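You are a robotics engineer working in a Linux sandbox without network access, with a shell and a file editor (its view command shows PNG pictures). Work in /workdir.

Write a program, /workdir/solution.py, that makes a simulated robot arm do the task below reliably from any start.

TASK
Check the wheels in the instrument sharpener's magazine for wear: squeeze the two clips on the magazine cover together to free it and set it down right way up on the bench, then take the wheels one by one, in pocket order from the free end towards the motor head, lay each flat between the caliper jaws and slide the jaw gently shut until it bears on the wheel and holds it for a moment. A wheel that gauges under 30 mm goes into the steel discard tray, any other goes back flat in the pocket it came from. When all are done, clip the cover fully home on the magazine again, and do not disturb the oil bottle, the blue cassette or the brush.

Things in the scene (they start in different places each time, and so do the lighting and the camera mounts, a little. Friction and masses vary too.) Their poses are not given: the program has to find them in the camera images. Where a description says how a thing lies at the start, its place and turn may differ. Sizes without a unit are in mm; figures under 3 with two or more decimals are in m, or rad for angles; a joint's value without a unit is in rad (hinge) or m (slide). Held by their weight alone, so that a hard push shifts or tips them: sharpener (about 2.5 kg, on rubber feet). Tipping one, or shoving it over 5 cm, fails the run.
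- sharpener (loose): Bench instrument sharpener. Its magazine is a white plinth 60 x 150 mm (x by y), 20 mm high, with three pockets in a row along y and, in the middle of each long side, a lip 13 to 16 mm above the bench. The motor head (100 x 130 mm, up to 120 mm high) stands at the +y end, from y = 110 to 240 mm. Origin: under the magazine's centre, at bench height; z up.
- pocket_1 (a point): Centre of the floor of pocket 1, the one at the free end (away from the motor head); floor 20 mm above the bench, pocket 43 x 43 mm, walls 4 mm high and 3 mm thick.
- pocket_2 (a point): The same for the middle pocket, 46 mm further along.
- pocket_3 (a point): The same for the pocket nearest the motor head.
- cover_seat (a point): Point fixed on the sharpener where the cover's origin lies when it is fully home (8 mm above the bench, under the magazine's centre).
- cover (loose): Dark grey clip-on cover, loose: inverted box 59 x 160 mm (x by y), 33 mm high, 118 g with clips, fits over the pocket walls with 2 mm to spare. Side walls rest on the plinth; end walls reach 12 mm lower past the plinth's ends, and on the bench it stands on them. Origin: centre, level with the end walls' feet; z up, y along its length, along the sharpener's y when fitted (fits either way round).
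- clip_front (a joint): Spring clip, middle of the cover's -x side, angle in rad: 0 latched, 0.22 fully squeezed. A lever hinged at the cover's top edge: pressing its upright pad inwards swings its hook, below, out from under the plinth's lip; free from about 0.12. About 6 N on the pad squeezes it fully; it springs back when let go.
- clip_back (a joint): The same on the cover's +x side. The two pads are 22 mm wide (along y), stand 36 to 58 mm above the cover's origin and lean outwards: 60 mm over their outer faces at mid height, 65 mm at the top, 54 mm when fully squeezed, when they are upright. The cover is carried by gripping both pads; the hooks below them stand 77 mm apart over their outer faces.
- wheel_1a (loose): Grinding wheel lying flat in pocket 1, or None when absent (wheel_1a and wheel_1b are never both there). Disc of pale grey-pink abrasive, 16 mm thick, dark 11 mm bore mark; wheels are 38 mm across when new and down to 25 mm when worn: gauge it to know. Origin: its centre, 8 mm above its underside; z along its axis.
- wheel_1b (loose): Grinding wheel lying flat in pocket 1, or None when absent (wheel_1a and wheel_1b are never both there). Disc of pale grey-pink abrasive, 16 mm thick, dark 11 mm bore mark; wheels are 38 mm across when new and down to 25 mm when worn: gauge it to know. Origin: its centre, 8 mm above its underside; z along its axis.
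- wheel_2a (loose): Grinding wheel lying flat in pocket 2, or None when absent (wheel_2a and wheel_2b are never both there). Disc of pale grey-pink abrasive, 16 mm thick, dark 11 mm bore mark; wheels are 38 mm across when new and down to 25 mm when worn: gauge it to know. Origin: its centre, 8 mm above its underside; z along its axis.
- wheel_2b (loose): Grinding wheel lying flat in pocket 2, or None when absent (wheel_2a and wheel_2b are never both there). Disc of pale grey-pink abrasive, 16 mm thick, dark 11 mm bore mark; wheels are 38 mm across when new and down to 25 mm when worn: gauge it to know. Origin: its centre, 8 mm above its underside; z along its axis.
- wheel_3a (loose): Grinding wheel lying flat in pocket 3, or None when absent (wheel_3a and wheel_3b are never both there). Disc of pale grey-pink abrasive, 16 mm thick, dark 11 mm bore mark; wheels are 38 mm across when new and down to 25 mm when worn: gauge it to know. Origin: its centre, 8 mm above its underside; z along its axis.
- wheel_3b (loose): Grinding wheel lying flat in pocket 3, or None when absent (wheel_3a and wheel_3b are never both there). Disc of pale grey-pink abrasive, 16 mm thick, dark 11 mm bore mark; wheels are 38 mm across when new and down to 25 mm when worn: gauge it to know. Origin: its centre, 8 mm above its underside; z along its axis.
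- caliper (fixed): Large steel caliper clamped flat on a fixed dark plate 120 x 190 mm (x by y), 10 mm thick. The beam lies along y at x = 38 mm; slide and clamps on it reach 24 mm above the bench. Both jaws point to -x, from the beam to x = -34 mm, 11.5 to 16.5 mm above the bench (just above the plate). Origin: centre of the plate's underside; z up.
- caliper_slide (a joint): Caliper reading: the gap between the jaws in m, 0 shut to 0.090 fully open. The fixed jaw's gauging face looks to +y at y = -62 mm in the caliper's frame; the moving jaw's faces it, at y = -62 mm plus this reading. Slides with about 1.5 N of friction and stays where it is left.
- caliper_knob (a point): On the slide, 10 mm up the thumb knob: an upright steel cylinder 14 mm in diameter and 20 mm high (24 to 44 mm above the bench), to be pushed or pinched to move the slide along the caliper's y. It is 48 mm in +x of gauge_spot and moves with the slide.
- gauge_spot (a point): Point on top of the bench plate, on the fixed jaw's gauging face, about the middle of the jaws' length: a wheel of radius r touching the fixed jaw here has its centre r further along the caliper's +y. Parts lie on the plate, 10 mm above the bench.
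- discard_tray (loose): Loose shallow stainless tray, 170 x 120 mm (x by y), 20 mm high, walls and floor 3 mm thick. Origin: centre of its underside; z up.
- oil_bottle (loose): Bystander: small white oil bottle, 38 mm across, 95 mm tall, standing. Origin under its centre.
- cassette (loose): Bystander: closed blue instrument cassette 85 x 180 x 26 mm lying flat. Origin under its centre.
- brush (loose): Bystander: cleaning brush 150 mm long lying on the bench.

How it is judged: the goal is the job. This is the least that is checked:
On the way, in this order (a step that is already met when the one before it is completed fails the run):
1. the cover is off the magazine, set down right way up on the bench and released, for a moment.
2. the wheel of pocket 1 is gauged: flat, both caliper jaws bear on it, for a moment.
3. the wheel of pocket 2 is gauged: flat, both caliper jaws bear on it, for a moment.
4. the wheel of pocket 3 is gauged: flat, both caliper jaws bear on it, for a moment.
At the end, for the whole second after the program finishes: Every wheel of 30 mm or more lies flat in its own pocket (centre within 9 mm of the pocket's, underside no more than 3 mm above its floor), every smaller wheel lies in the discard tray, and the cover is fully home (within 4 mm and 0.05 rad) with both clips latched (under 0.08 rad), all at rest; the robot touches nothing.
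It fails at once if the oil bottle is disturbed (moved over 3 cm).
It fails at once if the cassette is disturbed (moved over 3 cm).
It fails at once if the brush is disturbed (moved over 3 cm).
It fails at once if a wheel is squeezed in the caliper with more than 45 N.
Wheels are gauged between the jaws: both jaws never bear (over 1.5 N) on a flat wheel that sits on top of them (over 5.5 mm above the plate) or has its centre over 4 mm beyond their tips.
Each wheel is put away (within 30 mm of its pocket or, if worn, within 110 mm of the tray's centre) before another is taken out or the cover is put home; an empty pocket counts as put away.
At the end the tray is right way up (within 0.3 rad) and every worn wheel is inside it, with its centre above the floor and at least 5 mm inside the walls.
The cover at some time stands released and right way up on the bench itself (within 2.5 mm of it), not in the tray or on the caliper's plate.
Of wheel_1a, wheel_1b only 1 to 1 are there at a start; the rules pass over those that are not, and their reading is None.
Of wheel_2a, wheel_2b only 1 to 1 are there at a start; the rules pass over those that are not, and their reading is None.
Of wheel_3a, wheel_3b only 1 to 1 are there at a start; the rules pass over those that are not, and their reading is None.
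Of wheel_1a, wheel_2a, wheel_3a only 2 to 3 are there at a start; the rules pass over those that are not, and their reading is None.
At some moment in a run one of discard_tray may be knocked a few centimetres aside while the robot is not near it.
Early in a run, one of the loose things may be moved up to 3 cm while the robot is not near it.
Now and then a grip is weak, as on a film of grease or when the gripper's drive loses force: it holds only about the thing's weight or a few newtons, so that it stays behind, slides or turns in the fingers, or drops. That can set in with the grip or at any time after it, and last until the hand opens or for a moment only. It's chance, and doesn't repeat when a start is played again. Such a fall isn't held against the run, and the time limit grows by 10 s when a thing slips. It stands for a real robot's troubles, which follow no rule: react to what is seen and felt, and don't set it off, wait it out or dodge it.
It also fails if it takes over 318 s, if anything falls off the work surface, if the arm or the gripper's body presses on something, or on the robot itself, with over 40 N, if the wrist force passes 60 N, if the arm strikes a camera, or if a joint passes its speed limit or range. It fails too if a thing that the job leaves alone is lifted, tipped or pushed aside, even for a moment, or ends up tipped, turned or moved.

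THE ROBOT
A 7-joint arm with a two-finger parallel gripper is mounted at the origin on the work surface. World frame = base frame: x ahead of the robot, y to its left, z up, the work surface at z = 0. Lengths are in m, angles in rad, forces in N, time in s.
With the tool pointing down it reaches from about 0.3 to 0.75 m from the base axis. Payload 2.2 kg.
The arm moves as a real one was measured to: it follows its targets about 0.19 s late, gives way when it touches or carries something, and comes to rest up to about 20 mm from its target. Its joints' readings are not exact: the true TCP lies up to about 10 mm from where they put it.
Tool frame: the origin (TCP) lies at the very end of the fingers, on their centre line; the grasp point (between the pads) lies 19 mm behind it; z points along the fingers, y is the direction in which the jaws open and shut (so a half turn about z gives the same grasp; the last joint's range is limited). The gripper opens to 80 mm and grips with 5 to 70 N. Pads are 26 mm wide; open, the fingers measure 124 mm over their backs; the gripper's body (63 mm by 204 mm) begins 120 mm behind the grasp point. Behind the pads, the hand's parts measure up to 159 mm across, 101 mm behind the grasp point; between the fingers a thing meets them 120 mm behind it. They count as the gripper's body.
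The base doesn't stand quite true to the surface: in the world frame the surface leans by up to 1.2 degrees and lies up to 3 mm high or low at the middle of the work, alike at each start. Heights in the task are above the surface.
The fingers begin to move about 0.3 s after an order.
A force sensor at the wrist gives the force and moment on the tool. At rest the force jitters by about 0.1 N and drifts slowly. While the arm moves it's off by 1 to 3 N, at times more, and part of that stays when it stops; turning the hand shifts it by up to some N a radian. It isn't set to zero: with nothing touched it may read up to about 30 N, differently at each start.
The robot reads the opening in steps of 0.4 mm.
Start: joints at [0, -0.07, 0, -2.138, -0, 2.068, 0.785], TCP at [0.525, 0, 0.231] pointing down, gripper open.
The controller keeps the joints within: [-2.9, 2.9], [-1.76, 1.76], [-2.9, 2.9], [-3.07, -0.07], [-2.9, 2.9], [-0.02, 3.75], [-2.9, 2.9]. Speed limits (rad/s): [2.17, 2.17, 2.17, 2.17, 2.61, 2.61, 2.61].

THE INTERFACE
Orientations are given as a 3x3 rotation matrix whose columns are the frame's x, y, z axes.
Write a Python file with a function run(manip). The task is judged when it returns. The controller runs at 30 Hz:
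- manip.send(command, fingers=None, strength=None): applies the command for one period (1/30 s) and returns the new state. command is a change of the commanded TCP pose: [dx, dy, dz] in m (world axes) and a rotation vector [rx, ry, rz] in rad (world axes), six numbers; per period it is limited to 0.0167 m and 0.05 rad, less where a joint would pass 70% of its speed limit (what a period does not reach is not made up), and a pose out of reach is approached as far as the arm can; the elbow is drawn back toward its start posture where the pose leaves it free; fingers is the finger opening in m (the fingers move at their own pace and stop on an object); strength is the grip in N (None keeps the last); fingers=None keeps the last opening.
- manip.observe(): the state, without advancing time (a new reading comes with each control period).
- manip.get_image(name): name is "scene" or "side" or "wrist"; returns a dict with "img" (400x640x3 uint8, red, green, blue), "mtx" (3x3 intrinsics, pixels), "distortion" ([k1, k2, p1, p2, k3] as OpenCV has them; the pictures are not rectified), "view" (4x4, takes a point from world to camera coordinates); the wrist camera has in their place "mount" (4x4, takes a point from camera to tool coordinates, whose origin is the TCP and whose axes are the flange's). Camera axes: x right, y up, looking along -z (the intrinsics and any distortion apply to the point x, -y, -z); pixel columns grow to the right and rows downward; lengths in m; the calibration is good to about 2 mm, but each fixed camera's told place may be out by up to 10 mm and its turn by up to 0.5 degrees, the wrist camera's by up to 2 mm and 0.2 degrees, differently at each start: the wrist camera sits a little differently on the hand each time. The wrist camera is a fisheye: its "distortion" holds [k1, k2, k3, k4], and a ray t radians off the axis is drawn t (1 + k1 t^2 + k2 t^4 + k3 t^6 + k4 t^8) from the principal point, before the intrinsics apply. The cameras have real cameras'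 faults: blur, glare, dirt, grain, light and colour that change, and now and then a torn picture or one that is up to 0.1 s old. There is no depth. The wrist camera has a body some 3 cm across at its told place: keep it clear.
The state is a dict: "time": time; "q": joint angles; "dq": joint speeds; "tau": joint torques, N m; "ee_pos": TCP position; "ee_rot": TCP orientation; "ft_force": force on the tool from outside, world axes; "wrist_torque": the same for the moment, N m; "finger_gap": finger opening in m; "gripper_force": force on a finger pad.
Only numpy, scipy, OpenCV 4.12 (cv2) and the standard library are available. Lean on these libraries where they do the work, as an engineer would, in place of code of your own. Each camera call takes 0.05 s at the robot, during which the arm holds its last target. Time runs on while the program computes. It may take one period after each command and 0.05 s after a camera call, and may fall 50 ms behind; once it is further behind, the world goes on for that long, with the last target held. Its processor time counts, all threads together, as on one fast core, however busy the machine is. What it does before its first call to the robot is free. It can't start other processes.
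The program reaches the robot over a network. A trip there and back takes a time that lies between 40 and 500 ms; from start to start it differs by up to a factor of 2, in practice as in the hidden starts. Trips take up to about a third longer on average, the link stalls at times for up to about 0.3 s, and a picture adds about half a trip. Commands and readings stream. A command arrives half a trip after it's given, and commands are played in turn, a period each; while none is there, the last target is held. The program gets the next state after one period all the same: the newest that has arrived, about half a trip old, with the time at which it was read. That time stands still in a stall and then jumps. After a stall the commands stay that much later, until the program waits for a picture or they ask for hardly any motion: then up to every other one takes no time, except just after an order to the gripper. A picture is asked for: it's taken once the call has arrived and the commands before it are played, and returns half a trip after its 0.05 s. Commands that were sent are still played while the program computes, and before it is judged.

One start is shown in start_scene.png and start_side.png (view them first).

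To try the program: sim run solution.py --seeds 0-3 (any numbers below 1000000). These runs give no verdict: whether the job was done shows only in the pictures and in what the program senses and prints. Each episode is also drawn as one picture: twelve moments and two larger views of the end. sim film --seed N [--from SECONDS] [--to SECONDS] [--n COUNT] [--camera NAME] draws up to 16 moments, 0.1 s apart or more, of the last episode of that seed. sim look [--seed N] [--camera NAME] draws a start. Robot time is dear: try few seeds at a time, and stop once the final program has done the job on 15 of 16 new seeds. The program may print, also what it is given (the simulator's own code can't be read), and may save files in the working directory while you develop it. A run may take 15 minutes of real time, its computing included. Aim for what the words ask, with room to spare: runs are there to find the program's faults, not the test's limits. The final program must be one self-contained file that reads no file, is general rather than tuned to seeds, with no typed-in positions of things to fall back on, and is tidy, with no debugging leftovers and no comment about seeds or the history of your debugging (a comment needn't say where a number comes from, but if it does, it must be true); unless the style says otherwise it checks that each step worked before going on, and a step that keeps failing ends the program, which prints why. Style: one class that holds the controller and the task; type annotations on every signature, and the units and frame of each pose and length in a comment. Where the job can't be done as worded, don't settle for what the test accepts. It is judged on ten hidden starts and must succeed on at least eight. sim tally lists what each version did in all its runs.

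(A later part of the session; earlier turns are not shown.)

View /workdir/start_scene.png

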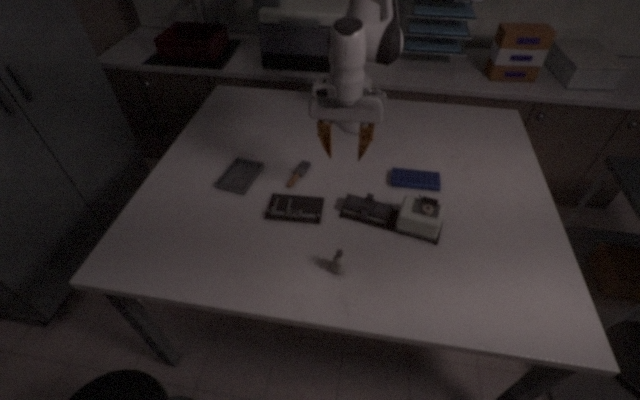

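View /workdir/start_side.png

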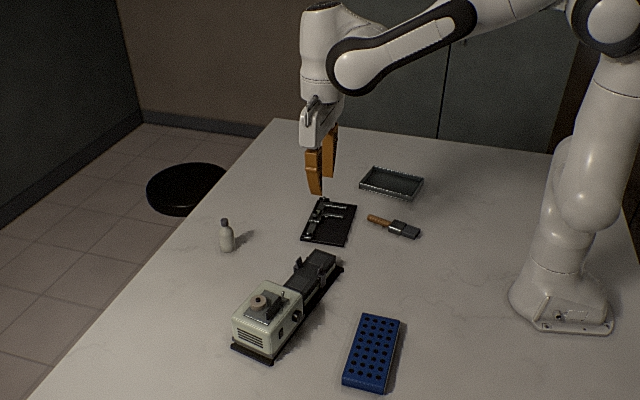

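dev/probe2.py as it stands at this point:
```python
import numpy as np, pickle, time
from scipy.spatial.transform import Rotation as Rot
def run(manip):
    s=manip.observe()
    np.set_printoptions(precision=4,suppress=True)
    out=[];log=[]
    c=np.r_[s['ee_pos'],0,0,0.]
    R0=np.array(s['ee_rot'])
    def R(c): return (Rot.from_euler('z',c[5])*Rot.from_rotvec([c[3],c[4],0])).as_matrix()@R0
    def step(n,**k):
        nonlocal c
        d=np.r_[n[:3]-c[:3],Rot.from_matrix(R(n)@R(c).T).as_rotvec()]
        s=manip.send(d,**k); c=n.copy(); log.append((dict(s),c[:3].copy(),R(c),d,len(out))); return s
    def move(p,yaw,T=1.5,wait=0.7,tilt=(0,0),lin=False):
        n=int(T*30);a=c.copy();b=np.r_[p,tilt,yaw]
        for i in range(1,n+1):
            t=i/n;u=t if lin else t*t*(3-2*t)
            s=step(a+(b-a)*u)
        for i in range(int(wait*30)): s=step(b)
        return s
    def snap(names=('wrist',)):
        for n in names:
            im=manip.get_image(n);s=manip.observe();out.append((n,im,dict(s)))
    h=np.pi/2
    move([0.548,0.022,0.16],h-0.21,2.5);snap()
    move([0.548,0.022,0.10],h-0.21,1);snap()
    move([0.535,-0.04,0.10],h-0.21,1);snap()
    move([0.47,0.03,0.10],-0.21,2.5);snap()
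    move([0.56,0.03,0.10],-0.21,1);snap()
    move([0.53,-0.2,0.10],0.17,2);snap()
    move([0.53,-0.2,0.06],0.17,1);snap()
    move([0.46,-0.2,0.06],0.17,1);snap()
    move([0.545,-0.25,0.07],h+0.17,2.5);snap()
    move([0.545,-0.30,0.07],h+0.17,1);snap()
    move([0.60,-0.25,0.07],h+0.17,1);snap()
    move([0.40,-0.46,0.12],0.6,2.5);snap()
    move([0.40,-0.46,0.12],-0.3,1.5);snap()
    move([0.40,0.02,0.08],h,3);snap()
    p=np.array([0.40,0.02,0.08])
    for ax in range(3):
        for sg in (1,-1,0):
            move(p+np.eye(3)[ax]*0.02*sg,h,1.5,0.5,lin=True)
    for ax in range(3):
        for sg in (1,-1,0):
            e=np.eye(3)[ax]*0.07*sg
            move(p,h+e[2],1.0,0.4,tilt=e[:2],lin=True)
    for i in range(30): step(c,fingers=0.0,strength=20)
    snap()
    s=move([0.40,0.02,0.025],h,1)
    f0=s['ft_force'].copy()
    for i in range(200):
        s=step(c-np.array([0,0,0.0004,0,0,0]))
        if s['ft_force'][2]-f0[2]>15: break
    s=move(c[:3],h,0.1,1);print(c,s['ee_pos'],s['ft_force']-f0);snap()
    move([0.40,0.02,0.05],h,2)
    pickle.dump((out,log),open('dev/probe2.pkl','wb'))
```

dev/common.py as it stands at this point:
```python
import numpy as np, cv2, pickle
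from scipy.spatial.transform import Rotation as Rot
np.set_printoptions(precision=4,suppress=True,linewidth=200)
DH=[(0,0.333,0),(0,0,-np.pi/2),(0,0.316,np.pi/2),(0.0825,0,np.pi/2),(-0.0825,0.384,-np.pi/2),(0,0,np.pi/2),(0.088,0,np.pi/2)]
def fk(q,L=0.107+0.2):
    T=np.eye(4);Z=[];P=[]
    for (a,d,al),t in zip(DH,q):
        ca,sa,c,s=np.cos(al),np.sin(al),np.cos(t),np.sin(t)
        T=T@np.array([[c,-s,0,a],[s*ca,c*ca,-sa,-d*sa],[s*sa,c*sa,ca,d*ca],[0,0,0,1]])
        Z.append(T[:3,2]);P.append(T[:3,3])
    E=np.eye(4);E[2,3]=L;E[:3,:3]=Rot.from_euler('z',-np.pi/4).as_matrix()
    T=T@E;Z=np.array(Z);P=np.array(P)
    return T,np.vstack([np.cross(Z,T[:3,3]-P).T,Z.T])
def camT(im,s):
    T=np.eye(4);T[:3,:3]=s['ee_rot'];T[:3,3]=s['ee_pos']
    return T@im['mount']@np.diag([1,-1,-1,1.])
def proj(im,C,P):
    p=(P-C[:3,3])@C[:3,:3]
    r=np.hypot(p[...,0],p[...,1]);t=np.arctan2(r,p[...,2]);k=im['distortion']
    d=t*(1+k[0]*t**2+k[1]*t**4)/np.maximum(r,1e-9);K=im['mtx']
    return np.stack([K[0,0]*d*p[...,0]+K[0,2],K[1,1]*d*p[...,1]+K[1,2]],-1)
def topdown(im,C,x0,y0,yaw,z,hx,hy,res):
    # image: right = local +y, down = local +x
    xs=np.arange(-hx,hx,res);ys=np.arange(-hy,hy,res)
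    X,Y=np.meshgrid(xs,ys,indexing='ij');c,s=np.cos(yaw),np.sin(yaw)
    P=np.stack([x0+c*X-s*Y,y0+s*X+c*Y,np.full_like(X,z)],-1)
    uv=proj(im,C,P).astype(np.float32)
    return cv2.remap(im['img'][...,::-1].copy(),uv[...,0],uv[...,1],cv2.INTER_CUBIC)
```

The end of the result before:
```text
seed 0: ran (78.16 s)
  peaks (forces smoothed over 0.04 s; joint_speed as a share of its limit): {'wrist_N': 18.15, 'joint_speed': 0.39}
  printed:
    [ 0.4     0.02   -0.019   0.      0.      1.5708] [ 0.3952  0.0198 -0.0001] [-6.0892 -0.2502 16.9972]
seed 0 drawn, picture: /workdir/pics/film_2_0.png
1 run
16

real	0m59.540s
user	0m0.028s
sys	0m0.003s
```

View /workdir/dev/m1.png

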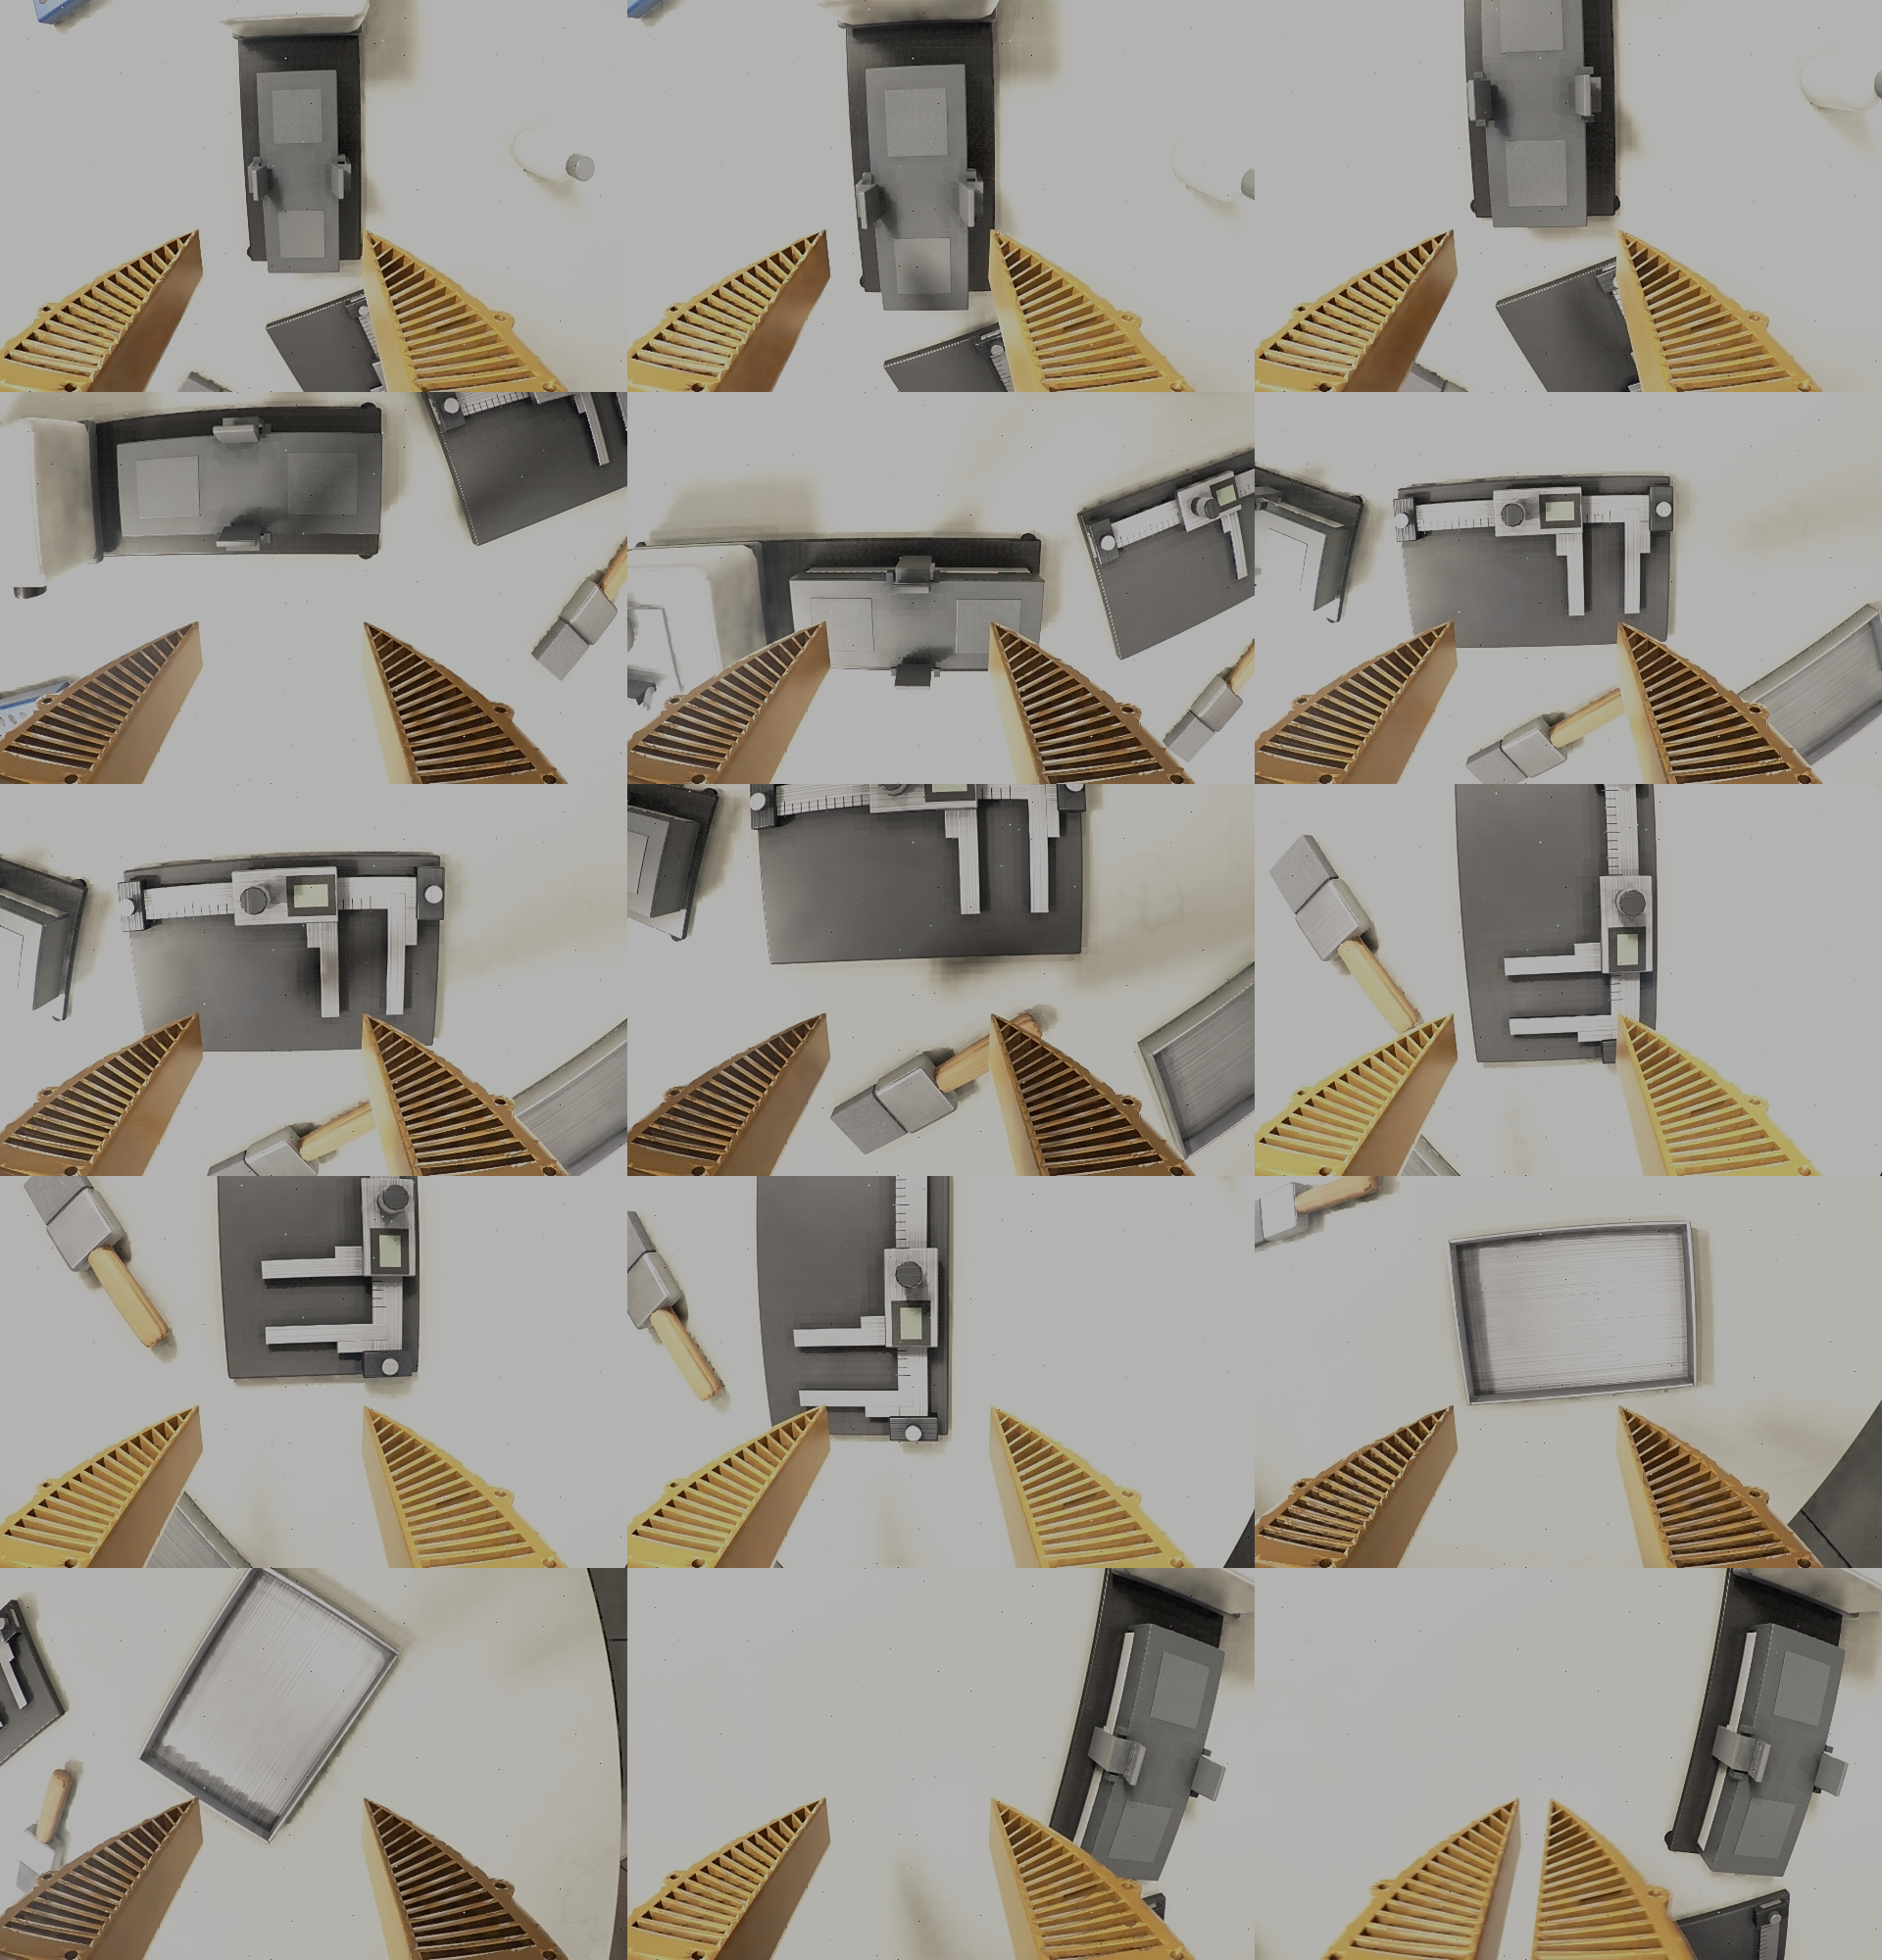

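```bash
cd /workdir; sed -i 's/L=0.107+0.2)/L=0.3123)/' dev/common.py; cat > dev/sysid.py <<'E'
from common import *
from scipy.optimize import least_squares
out,log=pickle.load(open('probe2.pkl','rb'))
q0=np.array([0,-0.07,0,-2.138,0,2.068,0.785])
t=np.array([l[0]['time'] for l in log]);q=np.array([l[0]['q'] for l in log]);dq=np.array([l[0]['dq'] for l in log]);tau=np.array([l[0]['tau'] for l in log])
F=np.array([l[0]['ft_force'] for l in log])
def qtraj(g):
    qt=q[0].copy();Q=[]
    for s,cp,cR,d,_ in log:
        for it in range(2):
            T,J=fk(qt);Ji=np.linalg.pinv(J)
            e=np.r_[cp-T[:3,3],Rot.from_matrix(cR@T[:3,:3].T@Rot.from_euler('z',0.0004).as_matrix()).as_rotvec()]
            qt=qt+Ji@e+(g*(np.eye(7)-Ji@J)@(q0-qt) if it==0 else 0)
        Q.append(qt.copy())
    return np.array(Q)
if __name__=='__main__':
  for g in (0.005,0.01,0.02,0.03,0.05):
    Q=qtraj(g);print(g,np.std((Q[:-8]-q[8:]),0))
  Q=qtraj(0.02)
  for i in range(len(log)-1):
    if i%15==14 : print(round(t[i],2),((Q[i]-q[i])*1000).round(1),(dq[i]*1000).round(0),((log[i][1]-log[i][0]['ee_pos'])*1000).round(1),F[i].round(1))
E
cd dev; python3 sysid.py
```

```text
0.005 [0.0737 0.0217 0.0758 0.0202 0.0304 0.0274 0.0328]
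0.01 [0.0939 0.0217 0.0964 0.0202 0.0341 0.0274 0.0347]
0.02 [0.1114 0.0218 0.114  0.0202 0.0376 0.0273 0.0358]
0.03 [0.1183 0.0219 0.121  0.0202 0.0391 0.0273 0.0361]
0.05 [0.124  0.022  0.1266 0.0202 0.0404 0.0273 0.0363]
0.47 [   5.7   12.    -1.2   -3.4   -0.5   17.  -109.6] [  -1.   21.    1.    0.   -1.   -0. -249.] [ 2.6  2.3 -6.4] [  8.1  16.7 -28.1]
0.97 [  10.5   21.5   -0.5   -9.8   -1.5   43.5 -197. ] [  21.   76.    1.   -2.   -1.   78. -650.] [  6.7   5.  -12.1] [  6.3  16.4 -28.3]
1.47 [   3.2   22.4    8.1  -10.2   -2.8   45.7 -216.1] [  24.   85.   -0.   -5.   -1.   93. -790.] [  6.4   5.7 -12.7] [  4.7  16.3 -28. ]
1.97 [  -8.6   17.    19.    -9.4   -5.1   41.2 -167.7] [   3.   77.   19.    3.    2.   76. -666.] [ 5.6  5.  -9.9] [  3.2  14.6 -28.2]
2.47 [-19.    3.2  25.8  -9.   -7.2  29.  -52.9] [   2.   35.    8.    1.   -2.   32. -294.] [ 4.1  2.8 -3.3] [  1.9  13.7 -28.1]
2.97 [-27.   -1.9  32.1  -9.   -7.9  24.6  -6.9] [ 1.  2.  1.  2. -0.  1. -3.] [ 3.6  1.8 -0.8] [  1.7  13.2 -27.8]
3.63 [-33.1  15.4  37.7 -22.5  -9.8  54.5  -5.2] [ 1. 18.  2. -5. -1. 35.  3.] [  3.3   1.4 -13.5] [  1.4  13.  -28.3]
4.13 [-44.8  32.1  48.9 -24.3 -17.8  70.2   0.6] [  1. 151.   1. -77.  -2. 217.  -1.] [  2.6   1.  -21.6] [  1.9  11.9 -28. ]
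4.63 [-61.2  -6.3  65.1 -12.6 -23.   24.7   4.2] [ 1.  3. -1. -3. -0.  3.  1.] [2.6 0.7 0.6] [  1.7  13.4 -28.1]
5.29 [-75.9  -7.3  76.3 -14.2 -25.5  24.5   2.9] [-1.  1.  2. -0. -2.  1. -0.] [ 2.1 -1.3  0.6] [  1.4  13.2 -27.7]
5.79 [-121.6  -28.7   74.2  -40.3  -18.8   31.1  -45.2] [ -74.    0.  -81.  -30.   -0.   22. -159.] [ -5.2 -26.4   1.8] [  2.   13.1 -27.6]
6.29 [-98.2 -34.   89.1 -36.6 -15.2  26.3 -10. ] [-67. -23. -23. -29.   1.   8. -89.] [-3.6 -4.3  5.6] [  1.2  12.5 -28. ]
6.79 [-92.7 -29.3  91.8 -31.9 -15.5  25.8  -1.9] [ 4.  1.  0. -2. -2.  0.  2.] [-2.1 -0.   4.9] [  1.7  13.4 -28.1]
7.45 [-81.6 -40.6  89.  -46.7 -14.   29.2 112. ] [  2. -15.   0. -25.  -1.   7.  73.] [-6.   4.7  5.2] [  1.9  13.3 -28. ]
7.95 [-49.5 -57.4  75.2 -67.   -9.   32.7 258.5] [  59.  -75.    0. -105.   -2.   29.  770.] [-11.7  14.4   5.6] [  2.2  14.4 -27.8]
8.45 [-39.9 -61.1  67.4 -70.   -3.9  30.9 297.2] [  64. -103.   17. -136.    0.   35. 1012.] [-13.9  14.3   5.3] [  3.9  16.1 -27.7]
8.95 [-35.  -54.6  59.7 -60.    0.7  27.7 250.9] [  38.  -95.   36. -121.   -1.   26.  926.] [-11.8  11.8   4.9] [  5.8  16.2 -28.4]
9.45 [-34.2 -38.9  48.7 -40.2   3.8  24.3 118.9] [ 17. -54.  26. -67.  -0.  12. 504.] [-5.8  6.6  4.5] [  9.1  16.7 -28. ]
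9.95 [-32.9 -26.6  40.6 -25.9   3.7  21.8  25.1] [-2. -1. -2. -2. -1. -1. 13.] [-1.4  3.7  4.1] [  9.8  16.3 -27.9]
10.62 [-30.2  -1.7  36.5   5.1   1.7  15.6  23.8] [-1. -2. -1. -0.  1.  3.  3.] [7.9 3.7 4.1] [  9.7  16.2 -27.9]
11.12 [-26.7 124.3  26.3 157.2  -6.6 -40.2  22.7] [  1. 268.   1. 365.  -1.  -1.  -1.] [43.3  2.1 -3.7] [  8.6  15.8 -28.2]
11.62 [-18.7  22.4  17.2  44.6  -6.2 -43.9  20.4] [  1. 162.  -3. 187.  -1. -41.  -0.] [ 4.7 -0.9  2.1] [  9.8  16.3 -28.1]
12.12 [-12.1   7.1  10.9  25.9  -4.3 -38.1  19.1] [-0. -1. -0.  2. -0.  0. -1.] [ 0.2 -1.   3.4] [ 10.1  16.5 -28.4]
12.78 [ -50.    -7.    -4.     5.8    1.9  -31.6 -101.4] [ -56.    1.  -49.   -0.    1.   -5. -161.] [ -4.7 -30.    3.5] [  9.7  17.5 -28.5]
13.28 [ -65.   -16.5  -16.7   -8.    12.8  -26.  -172.8] [-221.    1.  -86.    0.    1.   -0. -565.] [-13.4 -42.6   3.6] [  8.9  17.1 -29.1]
13.78 [ -45.9    4.   -23.1   20.4   25.7  -34.3 -159.8] [-234.    2.  -62.    1.    2.   -1. -566.] [-10.  -33.9   3.4] [  8.1  16.5 -27.3]
14.28 [  4.6  20.4 -24.6  39.7  27.  -41.1 -66.3] [-132.   25.    2.   48.    2.  -17. -261.] [ 0.5 -8.7  1.7] [  7.6  16.3 -28.2]
14.78 [ 22.7  11.5 -24.   28.6  26.5 -38.6 -28.7] [ 0. -1. -1. -1. -2. -2. -3.] [1.4 2.3 2.3] [  7.7  16.9 -28.5]
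15.43 [ 30.5  25.6 -32.5  23.3  29.  -18.9 -30.3] [-18.  12.  20.   0.  -2.   0.  -0.] [ 1.1  1.5 -6.1] [  7.5  16.8 -28.1]
15.93 [ 36.1  40.2 -37.3  11.1  36.5  37.1 -35.4] [-23. 110.  22.  -2.  -1.  80.   0.] [  7.6  -0.9 -14.4] [  7.8  17.3 -28.2]
16.43 [ 40.3   7.6 -41.4   9.7  35.5  10.8 -34.7] [-19.   5.  15.  -3.   2.   4.  -1.] [ 7.2 -0.7  1. ] [  7.2  16.5 -28.2]
17.1 [ 44.7   2.9 -46.9   2.8  33.4  12.7 -34.5] [-7.  1.  7. -1.  0.  1.  0.] [ 5.  -1.1  1.1] [  7.7  17.1 -28.1]
17.6 [  43.3  -90.6  -61.8 -123.9   24.9   49.8  -49.6] [ -64.  -74.   -1. -205.   -1.  110.  -60.] [-30.4   2.5   5.6] [  8.   17.1 -29.1]
18.1 [ 74.4 -50.6 -78.5 -58.   19.4  27.9 -32.2] [ -39. -179.   -2. -224.    3.   53.  -40.] [-10.3   2.4   6.6] [  7.   16.6 -28.2]
18.6 [ 85.1 -24.2 -85.3 -26.5  20.9  20.4 -29.6] [ 1. -0.  3. -2.  2.  0. -1.] [-1.8  0.6  4.4] [  7.5  16.6 -27.8]
19.27 [  84.7   -9.5  -86.1   -3.3   22.5   11.5 -119.1] [ -26.   -1.   24.    1.   -1.    3. -214.] [ 3.9 -2.8  5.1] [  7.3  16.9 -28.4]
19.77 [  71.8   38.4  -74.8   61.2   20.2  -18.4 -237.9] [ -70.   11.   61.   81.   -1.   -1. -705.] [16.4 -9.7  2.4] [  5.9  16.7 -28. ]
20.27 [  50.    52.8  -54.    89.4    6.6  -54.8 -272.1] [ -98.  141.   89.  203.  -25.  -54. -921.] [ 15.4 -11.1   1.6] [  3.7  15.2 -28.2]
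20.77 [  26.4   45.   -29.2   81.1   -2.6  -51.1 -226.4] [ -85.  127.   76.  204.  -43.  -87. -829.] [13.3 -9.9  2.2] [  1.1  13.8 -28.7]
21.27 [   7.8   24.3   -8.6   49.6   -9.9  -37.6 -101.2] [ -24.   78.   21.  124.  -19.  -51. -457.] [ 6.5 -6.   2.5] [  1.6  11.8 -28.2]
21.77 [ -5.    7.1   5.1  23.2 -15.6 -27.7  -8.4] [  1.   2.   2.   5.   2.   1. -19.] [ 0.8 -3.   2.9] [  1.5  11.5 -28.5]
22.42 [-20.6  12.9  13.4  31.8 -20.3 -30.9  -9.5] [-0.  1. -3. -1. -1. -1. -6.] [ 0.8 -8.1  2.9] [  1.5  11.3 -28.3]
22.92 [-64.9  35.6  38.8  63.5 -22.2 -41.  -26.1] [ -26.   76.  -78.  120.    0.  -45. -111.] [  2.3 -21.2   1.8] [  1.   11.5 -27.9]
23.42 [-65.6  12.6  67.1  29.  -28.  -29.9   5.1] [-10.  40. -16.  53.  -1. -16. -24.] [ 2.6 -1.8  2.8] [  1.4  10.7 -28.2]
23.92 [-74.4   9.   77.5  23.6 -33.3 -28.3  10.5] [-1.  2. -1.  2.  1. -0.  2.] [ 1.8 -0.6  3.1] [  1.2  10.8 -28.5]
24.58 [-46.9  38.8  97.9  67.4 -51.6 -44.1  75.9] [106.  52.  -1.  94.  19. -44.   1.] [23.6 19.6  2.3] [  0.9  10.5 -27.8]
25.08 [-84.3  34.6 117.1  58.3 -71.8 -41.7  87.3] [125.  99.   6. 157.  -0. -55. 120.] [14.1  9.1  2. ] [  1.3  11.4 -29.1]
25.58 [-111.4   13.1  126.3   26.1  -77.7  -31.6   73.7] [-3.  1. -0.  3.  1. -1.  0.] [2.5 0.9 3.4] [  1.5  10.7 -28.5]
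26.25 [-125.7   -1.3  123.4    8.5  -74.8  -27.9   98.6] [  0.   1. -14.   0.  17.  -2.  30.] [-5.5 -7.3  5.2] [  1.3  10.9 -28. ]
26.75 [-161.   -66.3  115.6  -63.   -56.9  -16.2  146.5] [ -63.  -30. -123.  -26.   62.   -6.  240.] [-32.3 -20.8  15.1] [  1.6  11.1 -28.8]
27.25 [-154.5  -75.1   91.7  -64.5  -38.   -19.5  159.2] [-132. -148. -144. -138.   55.  -12.  353.] [-40.4 -22.3  16.5] [  1.9  12.7 -29.1]
27.75 [-118.7  -51.8   60.7  -30.4  -20.8  -29.2  137.2] [-161.  -76. -113.  -39.   33.  -43.  352.] [-33.7 -17.7  14.4] [  2.6  14.9 -27.6]
28.25 [-61.7 -32.2  33.1 -10.6  -7.5 -31.2  84.3] [-139.  -28.  -31.   -1.    7.  -30.  236.] [-17.8  -4.9  11.1] [  3.8  15.7 -28.7]
28.75 [-14.1 -24.1  19.3  -7.8  -2.  -27.2  29.5] [-19.   1.  14.  -2.  -1.   0.  28.] [-1.4  8.6  8.1] [  4.4  16.4 -28.3]
29.41 [ 24.6 -22.8 -23.3  -7.7   1.5 -27.4  31.3] [-27.  -0.  25.  -1.   1.   1.   0.] [-3.8  6.2  8.7] [  4.7  16.1 -28. ]
29.91 [ 70.2 -19.4 -72.   -6.4  18.6 -29.5 196.6] [ -1.  -2.  -1.   2.  -4.   1. 620.] [-4.2  5.9  8.6] [  5.8  17.  -28.9]
30.41 [ 121.5  -14.4 -127.1   -4.7   41.7  -32.5  241.9] [ -3.   1.  -0.   2.   0.   1. 295.] [-4.2  5.9  8.5] [  8.2  16.7 -28.3]
30.91 [ 140.1  -12.5 -146.2   -4.2   50.3  -33.5  102.7] [  1.   2.  -5.   2.  -1.   1. 580.] [-3.8  6.4  8.4] [  9.3  16.2 -28. ]
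31.41 [ 140.   -12.5 -146.    -4.2   50.3  -33.5  -10. ] [ 0. -1. -2. -1.  0. -1. 21.] [-3.7  6.5  8.4] [ 10.3  16.4 -28. ]
32.22 [ 172.6  -58.1 -153.5  -75.2   34.7   -5.2  -67.8] [-23. -25.  81. -31. -53.   4.  -1.] [-6.6 26.9  6.3] [  9.9  15.8 -27.9]
32.72 [ 239.6 -126.2 -175.9 -177.3    9.2   67.5 -147.5] [   0. -272.  198. -407.  -56.  114. -386.] [-7.6 53.2  3.2] [  9.9  16.3 -27. ]
33.22 [ 308.6 -135.2 -205.4 -174.8  -28.5   66.  -134.8] [ 185. -330.  185. -494.    0.  157. -515.] [-9.1 63.9  1.4] [  8.4  17.1 -28.5]
33.72 [ 355.8  -97.9 -230.6 -119.7  -45.    51.3  -90.1] [ 331. -259.  163. -362.   -1.  105. -456.] [-6.  61.5  0.3] [  3.2  16.3 -27.9]
34.22 [ 357.   -41.6 -253.2  -56.1  -66.    41.3  -34.7] [ 370.  -95.  110. -148.   56.   61. -334.] [-2.4 46.1  0.1] [  2.3  13.7 -28.2]
34.72 [ 310.   -17.5 -274.1  -26.2  -75.1   32.7   16. ] [ 234.    0.   12.  -21.   -0.   22. -147.] [-0.1 18.8  1.5] [  1.7  12.7 -27.8]
35.22 [ 281.1  -17.2 -294.1  -23.1  -82.6   28.5   47.2] [ 52.  -0. -57.  -2.  -1.   0. -10.] [ 0.7 -0.4  2.1] [  1.4  11.9 -28.3]
35.89 [ 264.6   -9.8 -275.6  -14.1  -87.5   27.6   51.7] [ 17.  -1. -17.  -0.   1.   4.  -0.] [ 3.4 -0.9  1.8] [  1.1  11.9 -28.1]
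36.39 [ 253.2    9.  -263.1    6.7  -87.4   21.3   51. ] [ 48.  -2. -51.  -0.  -6.  12.   0.] [ 8.6 -1.4  1.2] [  1.3  11.9 -28.1]
36.89 [ 235.5   27.  -243.3   23.5  -77.5   16.7   48.4] [ 38.  15. -43.  24. -17.   1.  -0.] [12.1 -0.8 -0.5] [  1.3  12.  -28. ]
37.39 [ 216.4   21.  -221.5   17.2  -67.8   15.2   46.2] [ 33.  36. -37.  38.  -9.   1.  -1.] [ 9.5 -0.8 -0.8] [  1.2  11.4 -28.2]
37.89 [ 198.4   -0.  -202.2   -4.5  -66.4   17.2   48.4] [ 29.  -1. -30.  -0.  -4.  -0.  -3.] [ 2.8 -0.9 -0.2] [  1.4  11.8 -27.9]
38.39 [ 187.9  -37.9 -192.5  -41.1  -74.4   21.1   55.9] [ 28.   1. -25. -37.   3.   1.   2.] [-7.6 -1.6  1.6] [  1.5  11.7 -27.7]
38.89 [ 185.4  -56.6 -192.   -51.6  -85.9   23.4   65.8] [ 26. -82. -20. -85.  -3.   5.   1.] [-8.3 -1.5  4.6] [  1.5  11.6 -27.9]
39.39 [ 189.1  -40.  -199.1  -34.2  -97.7   23.8   75.4] [ 21. -75. -18. -76.  -2.  -1.  -0.] [-2.5 -1.2  3.9] [  1.2  12.3 -27.9]
39.89 [ 195.8  -20.5 -206.7  -16.1 -101.7   23.4   78.3] [ 13.   2. -15.   0.  -5.   0.  -2.] [ 2.9 -1.2  3. ] [  1.2  12.1 -27.8]
40.39 [ 199.4   -0.8 -209.     4.4  -96.9   18.8   76.3] [  9.   0. -12.  -2.  -8.  13.   2.] [ 8.3 -0.8  2.7] [  1.1  12.2 -28. ]
40.89 [ 198.    18.8 -206.1   20.5  -89.7   15.4   72.3] [ 5.  2. -9. 20. -3. -1. -1.] [11.5 -0.5  0.8] [  0.9  12.5 -28.1]
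41.39 [ 192.3   20.5 -198.8   18.   -83.5   14.6   68.9] [  7.  40. -12.  36.  -4.  -0.  -4.] [ 9.4 -0.5 -0.9] [  1.6  12.1 -28.2]
41.89 [ 188.7   14.4 -187.7   13.2  -79.9   14.6   73.8] [ 9.  1. -5.  2.  1. -1. -2.] [ 8.1  2.1 -0.2] [  0.9  12.3 -28.2]
42.39 [ 182.    15.8 -175.4   14.   -75.7   14.6   84.7] [27.  1. -1.  3.  2.  2. 27.] [ 8.1  4.2 -0.4] [  1.2  11.8 -28. ]
42.89 [ 172.3   16.3 -163.4   14.3  -71.5   14.5   83.6] [31.  2. -1.  4. -3.  0. 29.] [ 8.   4.9 -0.4] [  1.5  12.  -28. ]
43.39 [ 159.6   15.9 -155.4   13.7  -68.8   14.4   76.2] [27.  4.  1.  1. -0.  3. 25.] [ 7.9  3.  -0.4] [  1.2  11.9 -28.5]
43.89 [ 148.4   13.8 -161.1   11.7  -70.9   14.5   61.5] [-0. -1.  1. -2.  2. -3.  1.] [ 7.9 -3.7 -0.4] [  0.7  11.9 -28.1]
44.39 [ 132.6   10.7 -160.4    8.8  -71.5   14.7   33. ] [  0.  -1. -57.  -2. -19.  -1.   1.] [ 7.3 -9.9 -0.4] [  1.   12.  -28.5]
44.89 [ 122.5    8.7 -157.     7.2  -68.2   14.8   10. ] [-36.  -1. -37.   1. -11.  -1. -52.] [  6.6 -12.6  -0.4] [  1.5  12.1 -27.9]
45.39 [ 132.6    8.1 -153.2    6.9  -67.3   14.7   22.2] [-37.   1. -23.   0.  -7.   1. -49.] [ 6.1 -7.3 -0.4] [  1.1  11.9 -28.1]
45.89 [ 140.2    8.2 -148.7    7.   -66.    14.7   32.7] [-2. -2. -0. -0.  1.  1. -2.] [ 6.1 -2.7 -0.4] [  1.2  12.  -28.2]
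46.39 [ 148.     8.8 -142.2    7.3  -62.9   14.8   47.1] [ 1. -1. 25.  4. -3. -1.  2.] [ 6.1  3.1 -0.4] [  1.   12.1 -28.1]
46.89 [ 155.6    9.7 -145.7    8.   -59.7   14.7   61.4] [ 0. -2. 26.  0.  0. -0.  1.] [ 6.2  5.3 -0.4] [  1.4  12.  -27.9]
47.39 [ 157.2   10.4 -149.8    8.5  -57.6   14.7   69.9] [12. -1. 11. -1. -0.  1.  2.] [ 6.3  4.9 -0.4] [  1.1  11.8 -27.8]
47.89 [ 155.2    3.3 -150.    10.2  -58.6    6.    70.6] [ 2.  0.  1.  0.  1. -0. -1.] [6.4 4.  2.3] [  1.7  11.6 -28.2]
48.39 [ 156.   -14.2 -151.1   10.6  -61.6  -15.7   72.9] [-0. -0.  2. 14.  1.  0.  3.] [4.1 3.8 7.5] [  1.2  12.  -28.2]
48.89 [ 158.5  -30.2 -154.2    8.4  -65.2  -37.3   75.6] [ -1. -14.   0.   8.  -1.   2.  -1.] [-0.2  3.4 11.1] [  1.4  11.9 -28.4]
49.39 [ 162.6  -25.7 -158.7    8.4  -68.2  -39.    77.9] [  0. -30.  -1.   7.   1. -36.   1.] [-1.9  3.1  9. ] [  1.3  11.9 -28.2]
49.89 [ 166.9   -8.2 -163.7    4.1  -68.1  -18.4   77.7] [-2. -1. -1. -1. -1.  2. -2.] [-2.1  3.   2.2] [  1.4  11.8 -28.2]
50.39 [ 168.    20.8 -165.1   -4.8  -62.9   25.    73.5] [ 1. 51. -2.  1. -1.  0.  2.] [-0.7  3.1 -8.9] [  1.5  11.9 -28.4]
50.89 [ 164.1   24.1 -160.7  -11.7  -54.7   53.1   67.5] [-1. 74.  1. -6. -2. 82. -0.] [  3.    3.3 -10.1] [  0.8  12.  -28.2]
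51.39 [ 154.6   18.1 -150.3  -10.8  -47.4   46.    62.2] [  1.  71.  -0. -16.   1.  87.  -0.] [ 2.7  3.3 -7.7] [  1.4  12.  -28. ]
51.89 [ 144.8   -6.6 -140.3   -8.1  -46.4   21.2   61.4] [-1. -1. -1. -1.  2. -2. -1.] [3.2 3.3 1. ] [  1.3  11.8 -27.8]
52.39 [ 139.6  -25.4 -135.4   -5.1  -48.3   -0.5   62.8] [ 1. -1. -0. -2.  2.  1.  0.] [3.2 3.2 7.7] [  1.4  11.5 -28.1]
52.89 [ 138.8  -33.4 -135.    -1.6  -51.1  -22.3   64.9] [ -1. -35.  -2.   0.  -2.   2.   2.] [ 0.4  3.  10.3] [  1.3  11.8 -27.8]
53.39 [ 141.   -29.3 -137.6    0.7  -53.5  -34.4   66.5] [  1. -29.   0.   0.   1. -17.  -1.] [-3.2  2.7  8.4] [  1.1  12.  -28.6]
53.89 [ 144.4  -15.8 -140.9   15.   -50.   -50.5   63.5] [ -3.   1.  -2.   1.   0. -12.  -0.] [-3.5  2.7  6.9] [  1.4  11.8 -28.1]
54.39 [ 142.7    8.7 -138.2   36.   -38.8  -56.8   54.4] [  -0.    1.   -2.   51.   -2. -106.   -1.] [0.3 2.8 4.8] [  1.2  12.2 -27.9]
54.89 [ 133.9   18.5 -128.9   31.3  -31.1  -35.3   48.3] [  0.  38.   0.  58.  -1. -66.   0.] [1.8 2.7 1.1] [  1.3  11.9 -28. ]
55.39 [ 125.3  -20.2 -120.6  -20.3  -40.1   25.2   55.9] [-1. -1. -0.  0.  0. -1. -2.] [1.  2.7 2.1] [  1.1  12.1 -27.7]
55.89 [ 127.5  -60.9 -125.2  -69.4  -63.3   74.2   74.3] [  -2.  -56.   -2. -127.    2.  193.    4.] [-2.1  2.6  4.5] [  1.3  12.3 -28.1]
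56.39 [ 141.8  -35.8 -142.8  -30.8  -81.6   27.8   85.3] [  0. -66.   0. -72.  -1.  42.   3.] [-0.7  2.7  4.6] [  1.4  12.  -28.5]
56.89 [ 158.9  -11.1 -159.4    3.7  -76.8  -13.5   80.8] [-1.  1.  2.  1.  2.  1. -1.] [0.3 2.7 3.6] [  1.1  12.1 -28.3]
57.39 [ 165.5   11.3 -164.6   37.2  -64.8  -55.1   71.3] [  0.  -2.   1.  31.  -3. -79.  -1.] [1.  2.6 3.4] [  1.1  11.8 -28.5]
57.89 [ 162.7   11.  -161.3   23.9  -61.1  -29.6   68.4] [-1. 15. -2.  9. -2. -2. -1.] [1.2 2.6 1. ] [  1.4  12.  -28.1]
58.39 [ 151.8   11.2 -137.8   25.3 -100.7  -33.6  110.1] [  1.   1.  39.   5. -95.  -7. 119.] [1.4 1.8 1.6] [  1.3  12.  -28.1]
58.89 [ 143.6   13.2 -131.4   26.9  -98.7  -37.   106.1] [   0.    8.   35.    7. -108.  -13.  121.] [1.6 0.1 1.6] [  1.4  12.1 -28.6]
59.39 [ 143.3    9.5 -148.1   22.7  -50.7  -30.5   50.6] [ 1. -2.  0. -2. -4. -2.  2.] [ 1.5 -0.5  1.7] [  1.5  11.9 -28.6]
59.89 [ 154.5    4.1 -180.4   16.4   22.5  -19.5  -46.9] [   3.    2.  -84.    1.  197.    0. -216.] [1.6 1.4 1.8] [  1.7  11.6 -28.7]
60.39 [ 157.5    3.1 -173.5   15.2    2.2  -18.2  -23.4] [  23.    2.  -89.    0.  214.    1. -240.] [1.6 3.3 1.8] [  1.4  12.4 -28.5]
60.89 [ 150.6    3.1 -148.2   15.2  -52.3  -17.9   39.5] [ 2. -2.  1. -3. -1.  0.  1.] [1.3 3.7 1.7] [  1.4  11.8 -28.1]
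61.39 [ 141.2    3.9 -130.3   16.1  -98.5  -19.    99.4] [ -2.  -2.  35.  -4. -68.  -2.  25.] [1.5 1.1 1.7] [  1.1  11.9 -27.9]
61.89 [ 137.1    4.9 -136.1   17.2  -80.7  -20.9   82.5] [  2.   0.  37.  -1. -79.  -1. 101.] [ 1.9 -0.9  1.9] [  1.7  12.3 -28.1]
62.39 [ 139.3    4.8 -141.5   17.2  -74.2  -20.8   54.4] [  1.  -0.  -1.   1. -13.  -2.   1.] [ 1.9 -1.2  1.9] [  1.4  12.1 -28.3]
62.89 [ 143.1    4.6 -145.7   17.1  -66.4  -20.7   20.4] [  3.  -2.   2.  -1. -17.   0.  -7.] [ 1.9 -0.4  1.9] [  1.2  11.9 -28.1]
63.39 [ 144.7    4.6 -147.5   17.1  -65.2  -20.7   31.3] [  1.   0.   0.   2.  -0.   0. -19.] [ 1.9 -0.2  1.9] [  1.3  12.  -28.1]
63.89 [ 138.7    4.8 -141.3   17.2  -63.   -20.8   87.6] [-0.  0. -1. -1.  1.  2.  1.] [ 1.9 -0.2  1.9] [  1.3  11.8 -28. ]
64.39 [ 131.2    5.1 -133.3   17.4  -60.4  -21.   105.3] [ -1.  -1.  -1.   0.   1.   4. 138.] [ 1.9 -0.2  1.9] [  1.1  11.9 -27.8]
64.89 [ 129.5    5.2 -132.4   17.4  -59.8  -21.1   68.2] [-0.  1. -0. -1. -1.  0. 12.] [ 1.9 -0.5  1.9] [  1.4  12.5 -28.3]
65.39 [ 133.2    5.1 -136.4   17.3  -61.1  -21.    32.9] [-1.  1.  0.  1.  2.  0.  1.] [ 1.9 -0.6  1.9] [  1.4  12.3 -28.2]
65.89 [ 136.9    4.9 -141.7   17.2  -62.4  -20.9   11.8] [  3.   1.   2.  -1.  -1.   1. -65.] [ 1.9 -1.   1.9] [  1.5  11.9 -27.9]
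66.39 [ 136.9    4.9 -141.7   17.2  -62.4  -20.9   30. ] [ 0. -1. -2. -3.  1. -2. -3.] [ 1.9 -1.   1.9] [  1.6  12.  -28.2]
66.89 [ 136.9    4.9 -141.7   17.2  -62.4  -20.9   30.3] [ 0.  2.  1. -1. -1. -1. -0.] [ 1.9 -1.   1.9] [  1.7  12.1 -28.1]
67.56 [ 137.1    9.  -141.9   16.3  -61.8  -15.9   29.8] [ 0. -1. -1.  1.  2. -2.  1.] [ 1.9 -1.   0.4] [  1.4  12.  -27.9]
68.06 [ 134.5   81.2 -137.2    2.3  -41.3   86.6   15. ] [ -0. 177.   1.   0.  -1. 151.   2.] [  5.8  -0.8 -24.3] [  1.   12.2 -27.7]
68.56 [ 106.9   24.6 -106.4   -0.5  -23.4   39.5    2.6] [ -1. 173.   3.   1.   0. 151.  -3.] [ 4.5 -0.3 -6.7] [  1.7  11.9 -28.2]
69.06 [ 78.6   4.7 -77.9  -0.5 -22.   23.6   1.8] [ 0. -1. -1. -1. -2.  3. -1.] [ 5.6 -0.2 -0.1] [  1.1  12.7 -28.1]
69.56 [ 56.   19.7 -54.6  -0.6 -18.9  36.8  -0.4] [ 1. 12.  2.  0. -1. 18. -1.] [ 5.  -0.2 -4.9] [  1.1  12.4 -28.3]
70.06 [ 32.6  21.6 -31.   -0.4 -17.1  37.8  -1.6] [ 0. 39.  1. -1. -1. 38.  1.] [ 4.7 -0.1 -5.5] [  1.7  12.3 -28.2]
70.56 [  8.   21.9  -6.5   0.1 -17.7  37.6  -1.1] [-0. 35.  0. -0.  1. 39. -1.] [ 4.8  0.  -5.5] [  1.8  12.5 -28.1]
71.06 [-18.1  22.6  18.9   1.1 -21.1  37.3   1.4] [-0. 39. -2.  1.  1. 37.  2.] [ 5.   0.1 -5.5] [  1.4  12.  -28.1]
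71.56 [-45.8  23.5  45.1   2.4 -28.1  36.7   6.5] [-0. 38. -3. -1.  2. 41.  2.] [ 5.2  0.2 -5.5] [  1.1  12.3 -28. ]
72.06 [-75.1  40.   71.9   4.1 -39.4  50.5  14.7] [-1.  2.  1.  1. -0.  6. -1.] [  5.    0.2 -10.3] [ -0.9  12.  -21.7]
72.56 [-105.8   59.7   98.9    6.2  -55.8   67.2   26.4] [ 0.  3. -1.  1.  0.  1. -1.] [  4.9   0.2 -16. ] [ -2.9  12.3 -16. ]
73.06 [-137.4   70.3  126.7    7.6  -72.7   75.3   38.6] [-0. -1.  0. -1. -2.  0.  1.] [  4.8   0.2 -18.9] [ -5.1  12.1 -11. ]
73.56 [-163.2   70.8  150.3    7.8  -82.8   75.1   45.9] [ 0. -1.  0. -0. -0.  0.  1.] [  4.8   0.2 -18.9] [ -5.2  12.1 -11.1]
74.22 [-182.9   68.1  168.8    7.5  -88.5   72.3   50. ] [ 1. -2. -1.  0. -2.  1. -2.] [  4.8   0.2 -18.1] [ -5.2  12.1 -11.1]
74.72 [-190.    15.   183.2    2.3  -55.8   25.1   26.3] [-1. -3. -2.  1. -1. -3. -1.] [ 4.7  0.2 -2.7] [ -4.9  12.1 -12.9]
75.22 [-158.4  -62.4  160.8   -1.2  -13.1  -53.6   -4.2] [  1. -52.   2.   3.   0.   2.  -1.] [ 2.4  0.1 19.8] [  1.2  12.1 -29. ]
75.72 [-106.5  -60.1  111.4    1.3    0.8  -66.3  -14.2] [  -0. -159.   -1.   -1.    0. -150.   -1.] [-2.1 -0.5 18.5] [  1.2  12.2 -28.4]
76.22 [-59.1 -25.6  62.9   2.9  -5.4 -36.3  -9.9] [ -1. -47.  -1.   0.   1. -39.  -1.] [-2.2 -0.7  8. ] [  1.2  12.2 -28.3]
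76.72 [-23.7 -21.5  26.2   2.9 -12.6 -32.9  -4.7] [ 2.  0. -1.  2.  2. -0. -0.] [-2.4 -0.7  6.7] [  1.5  12.2 -28.5]
```

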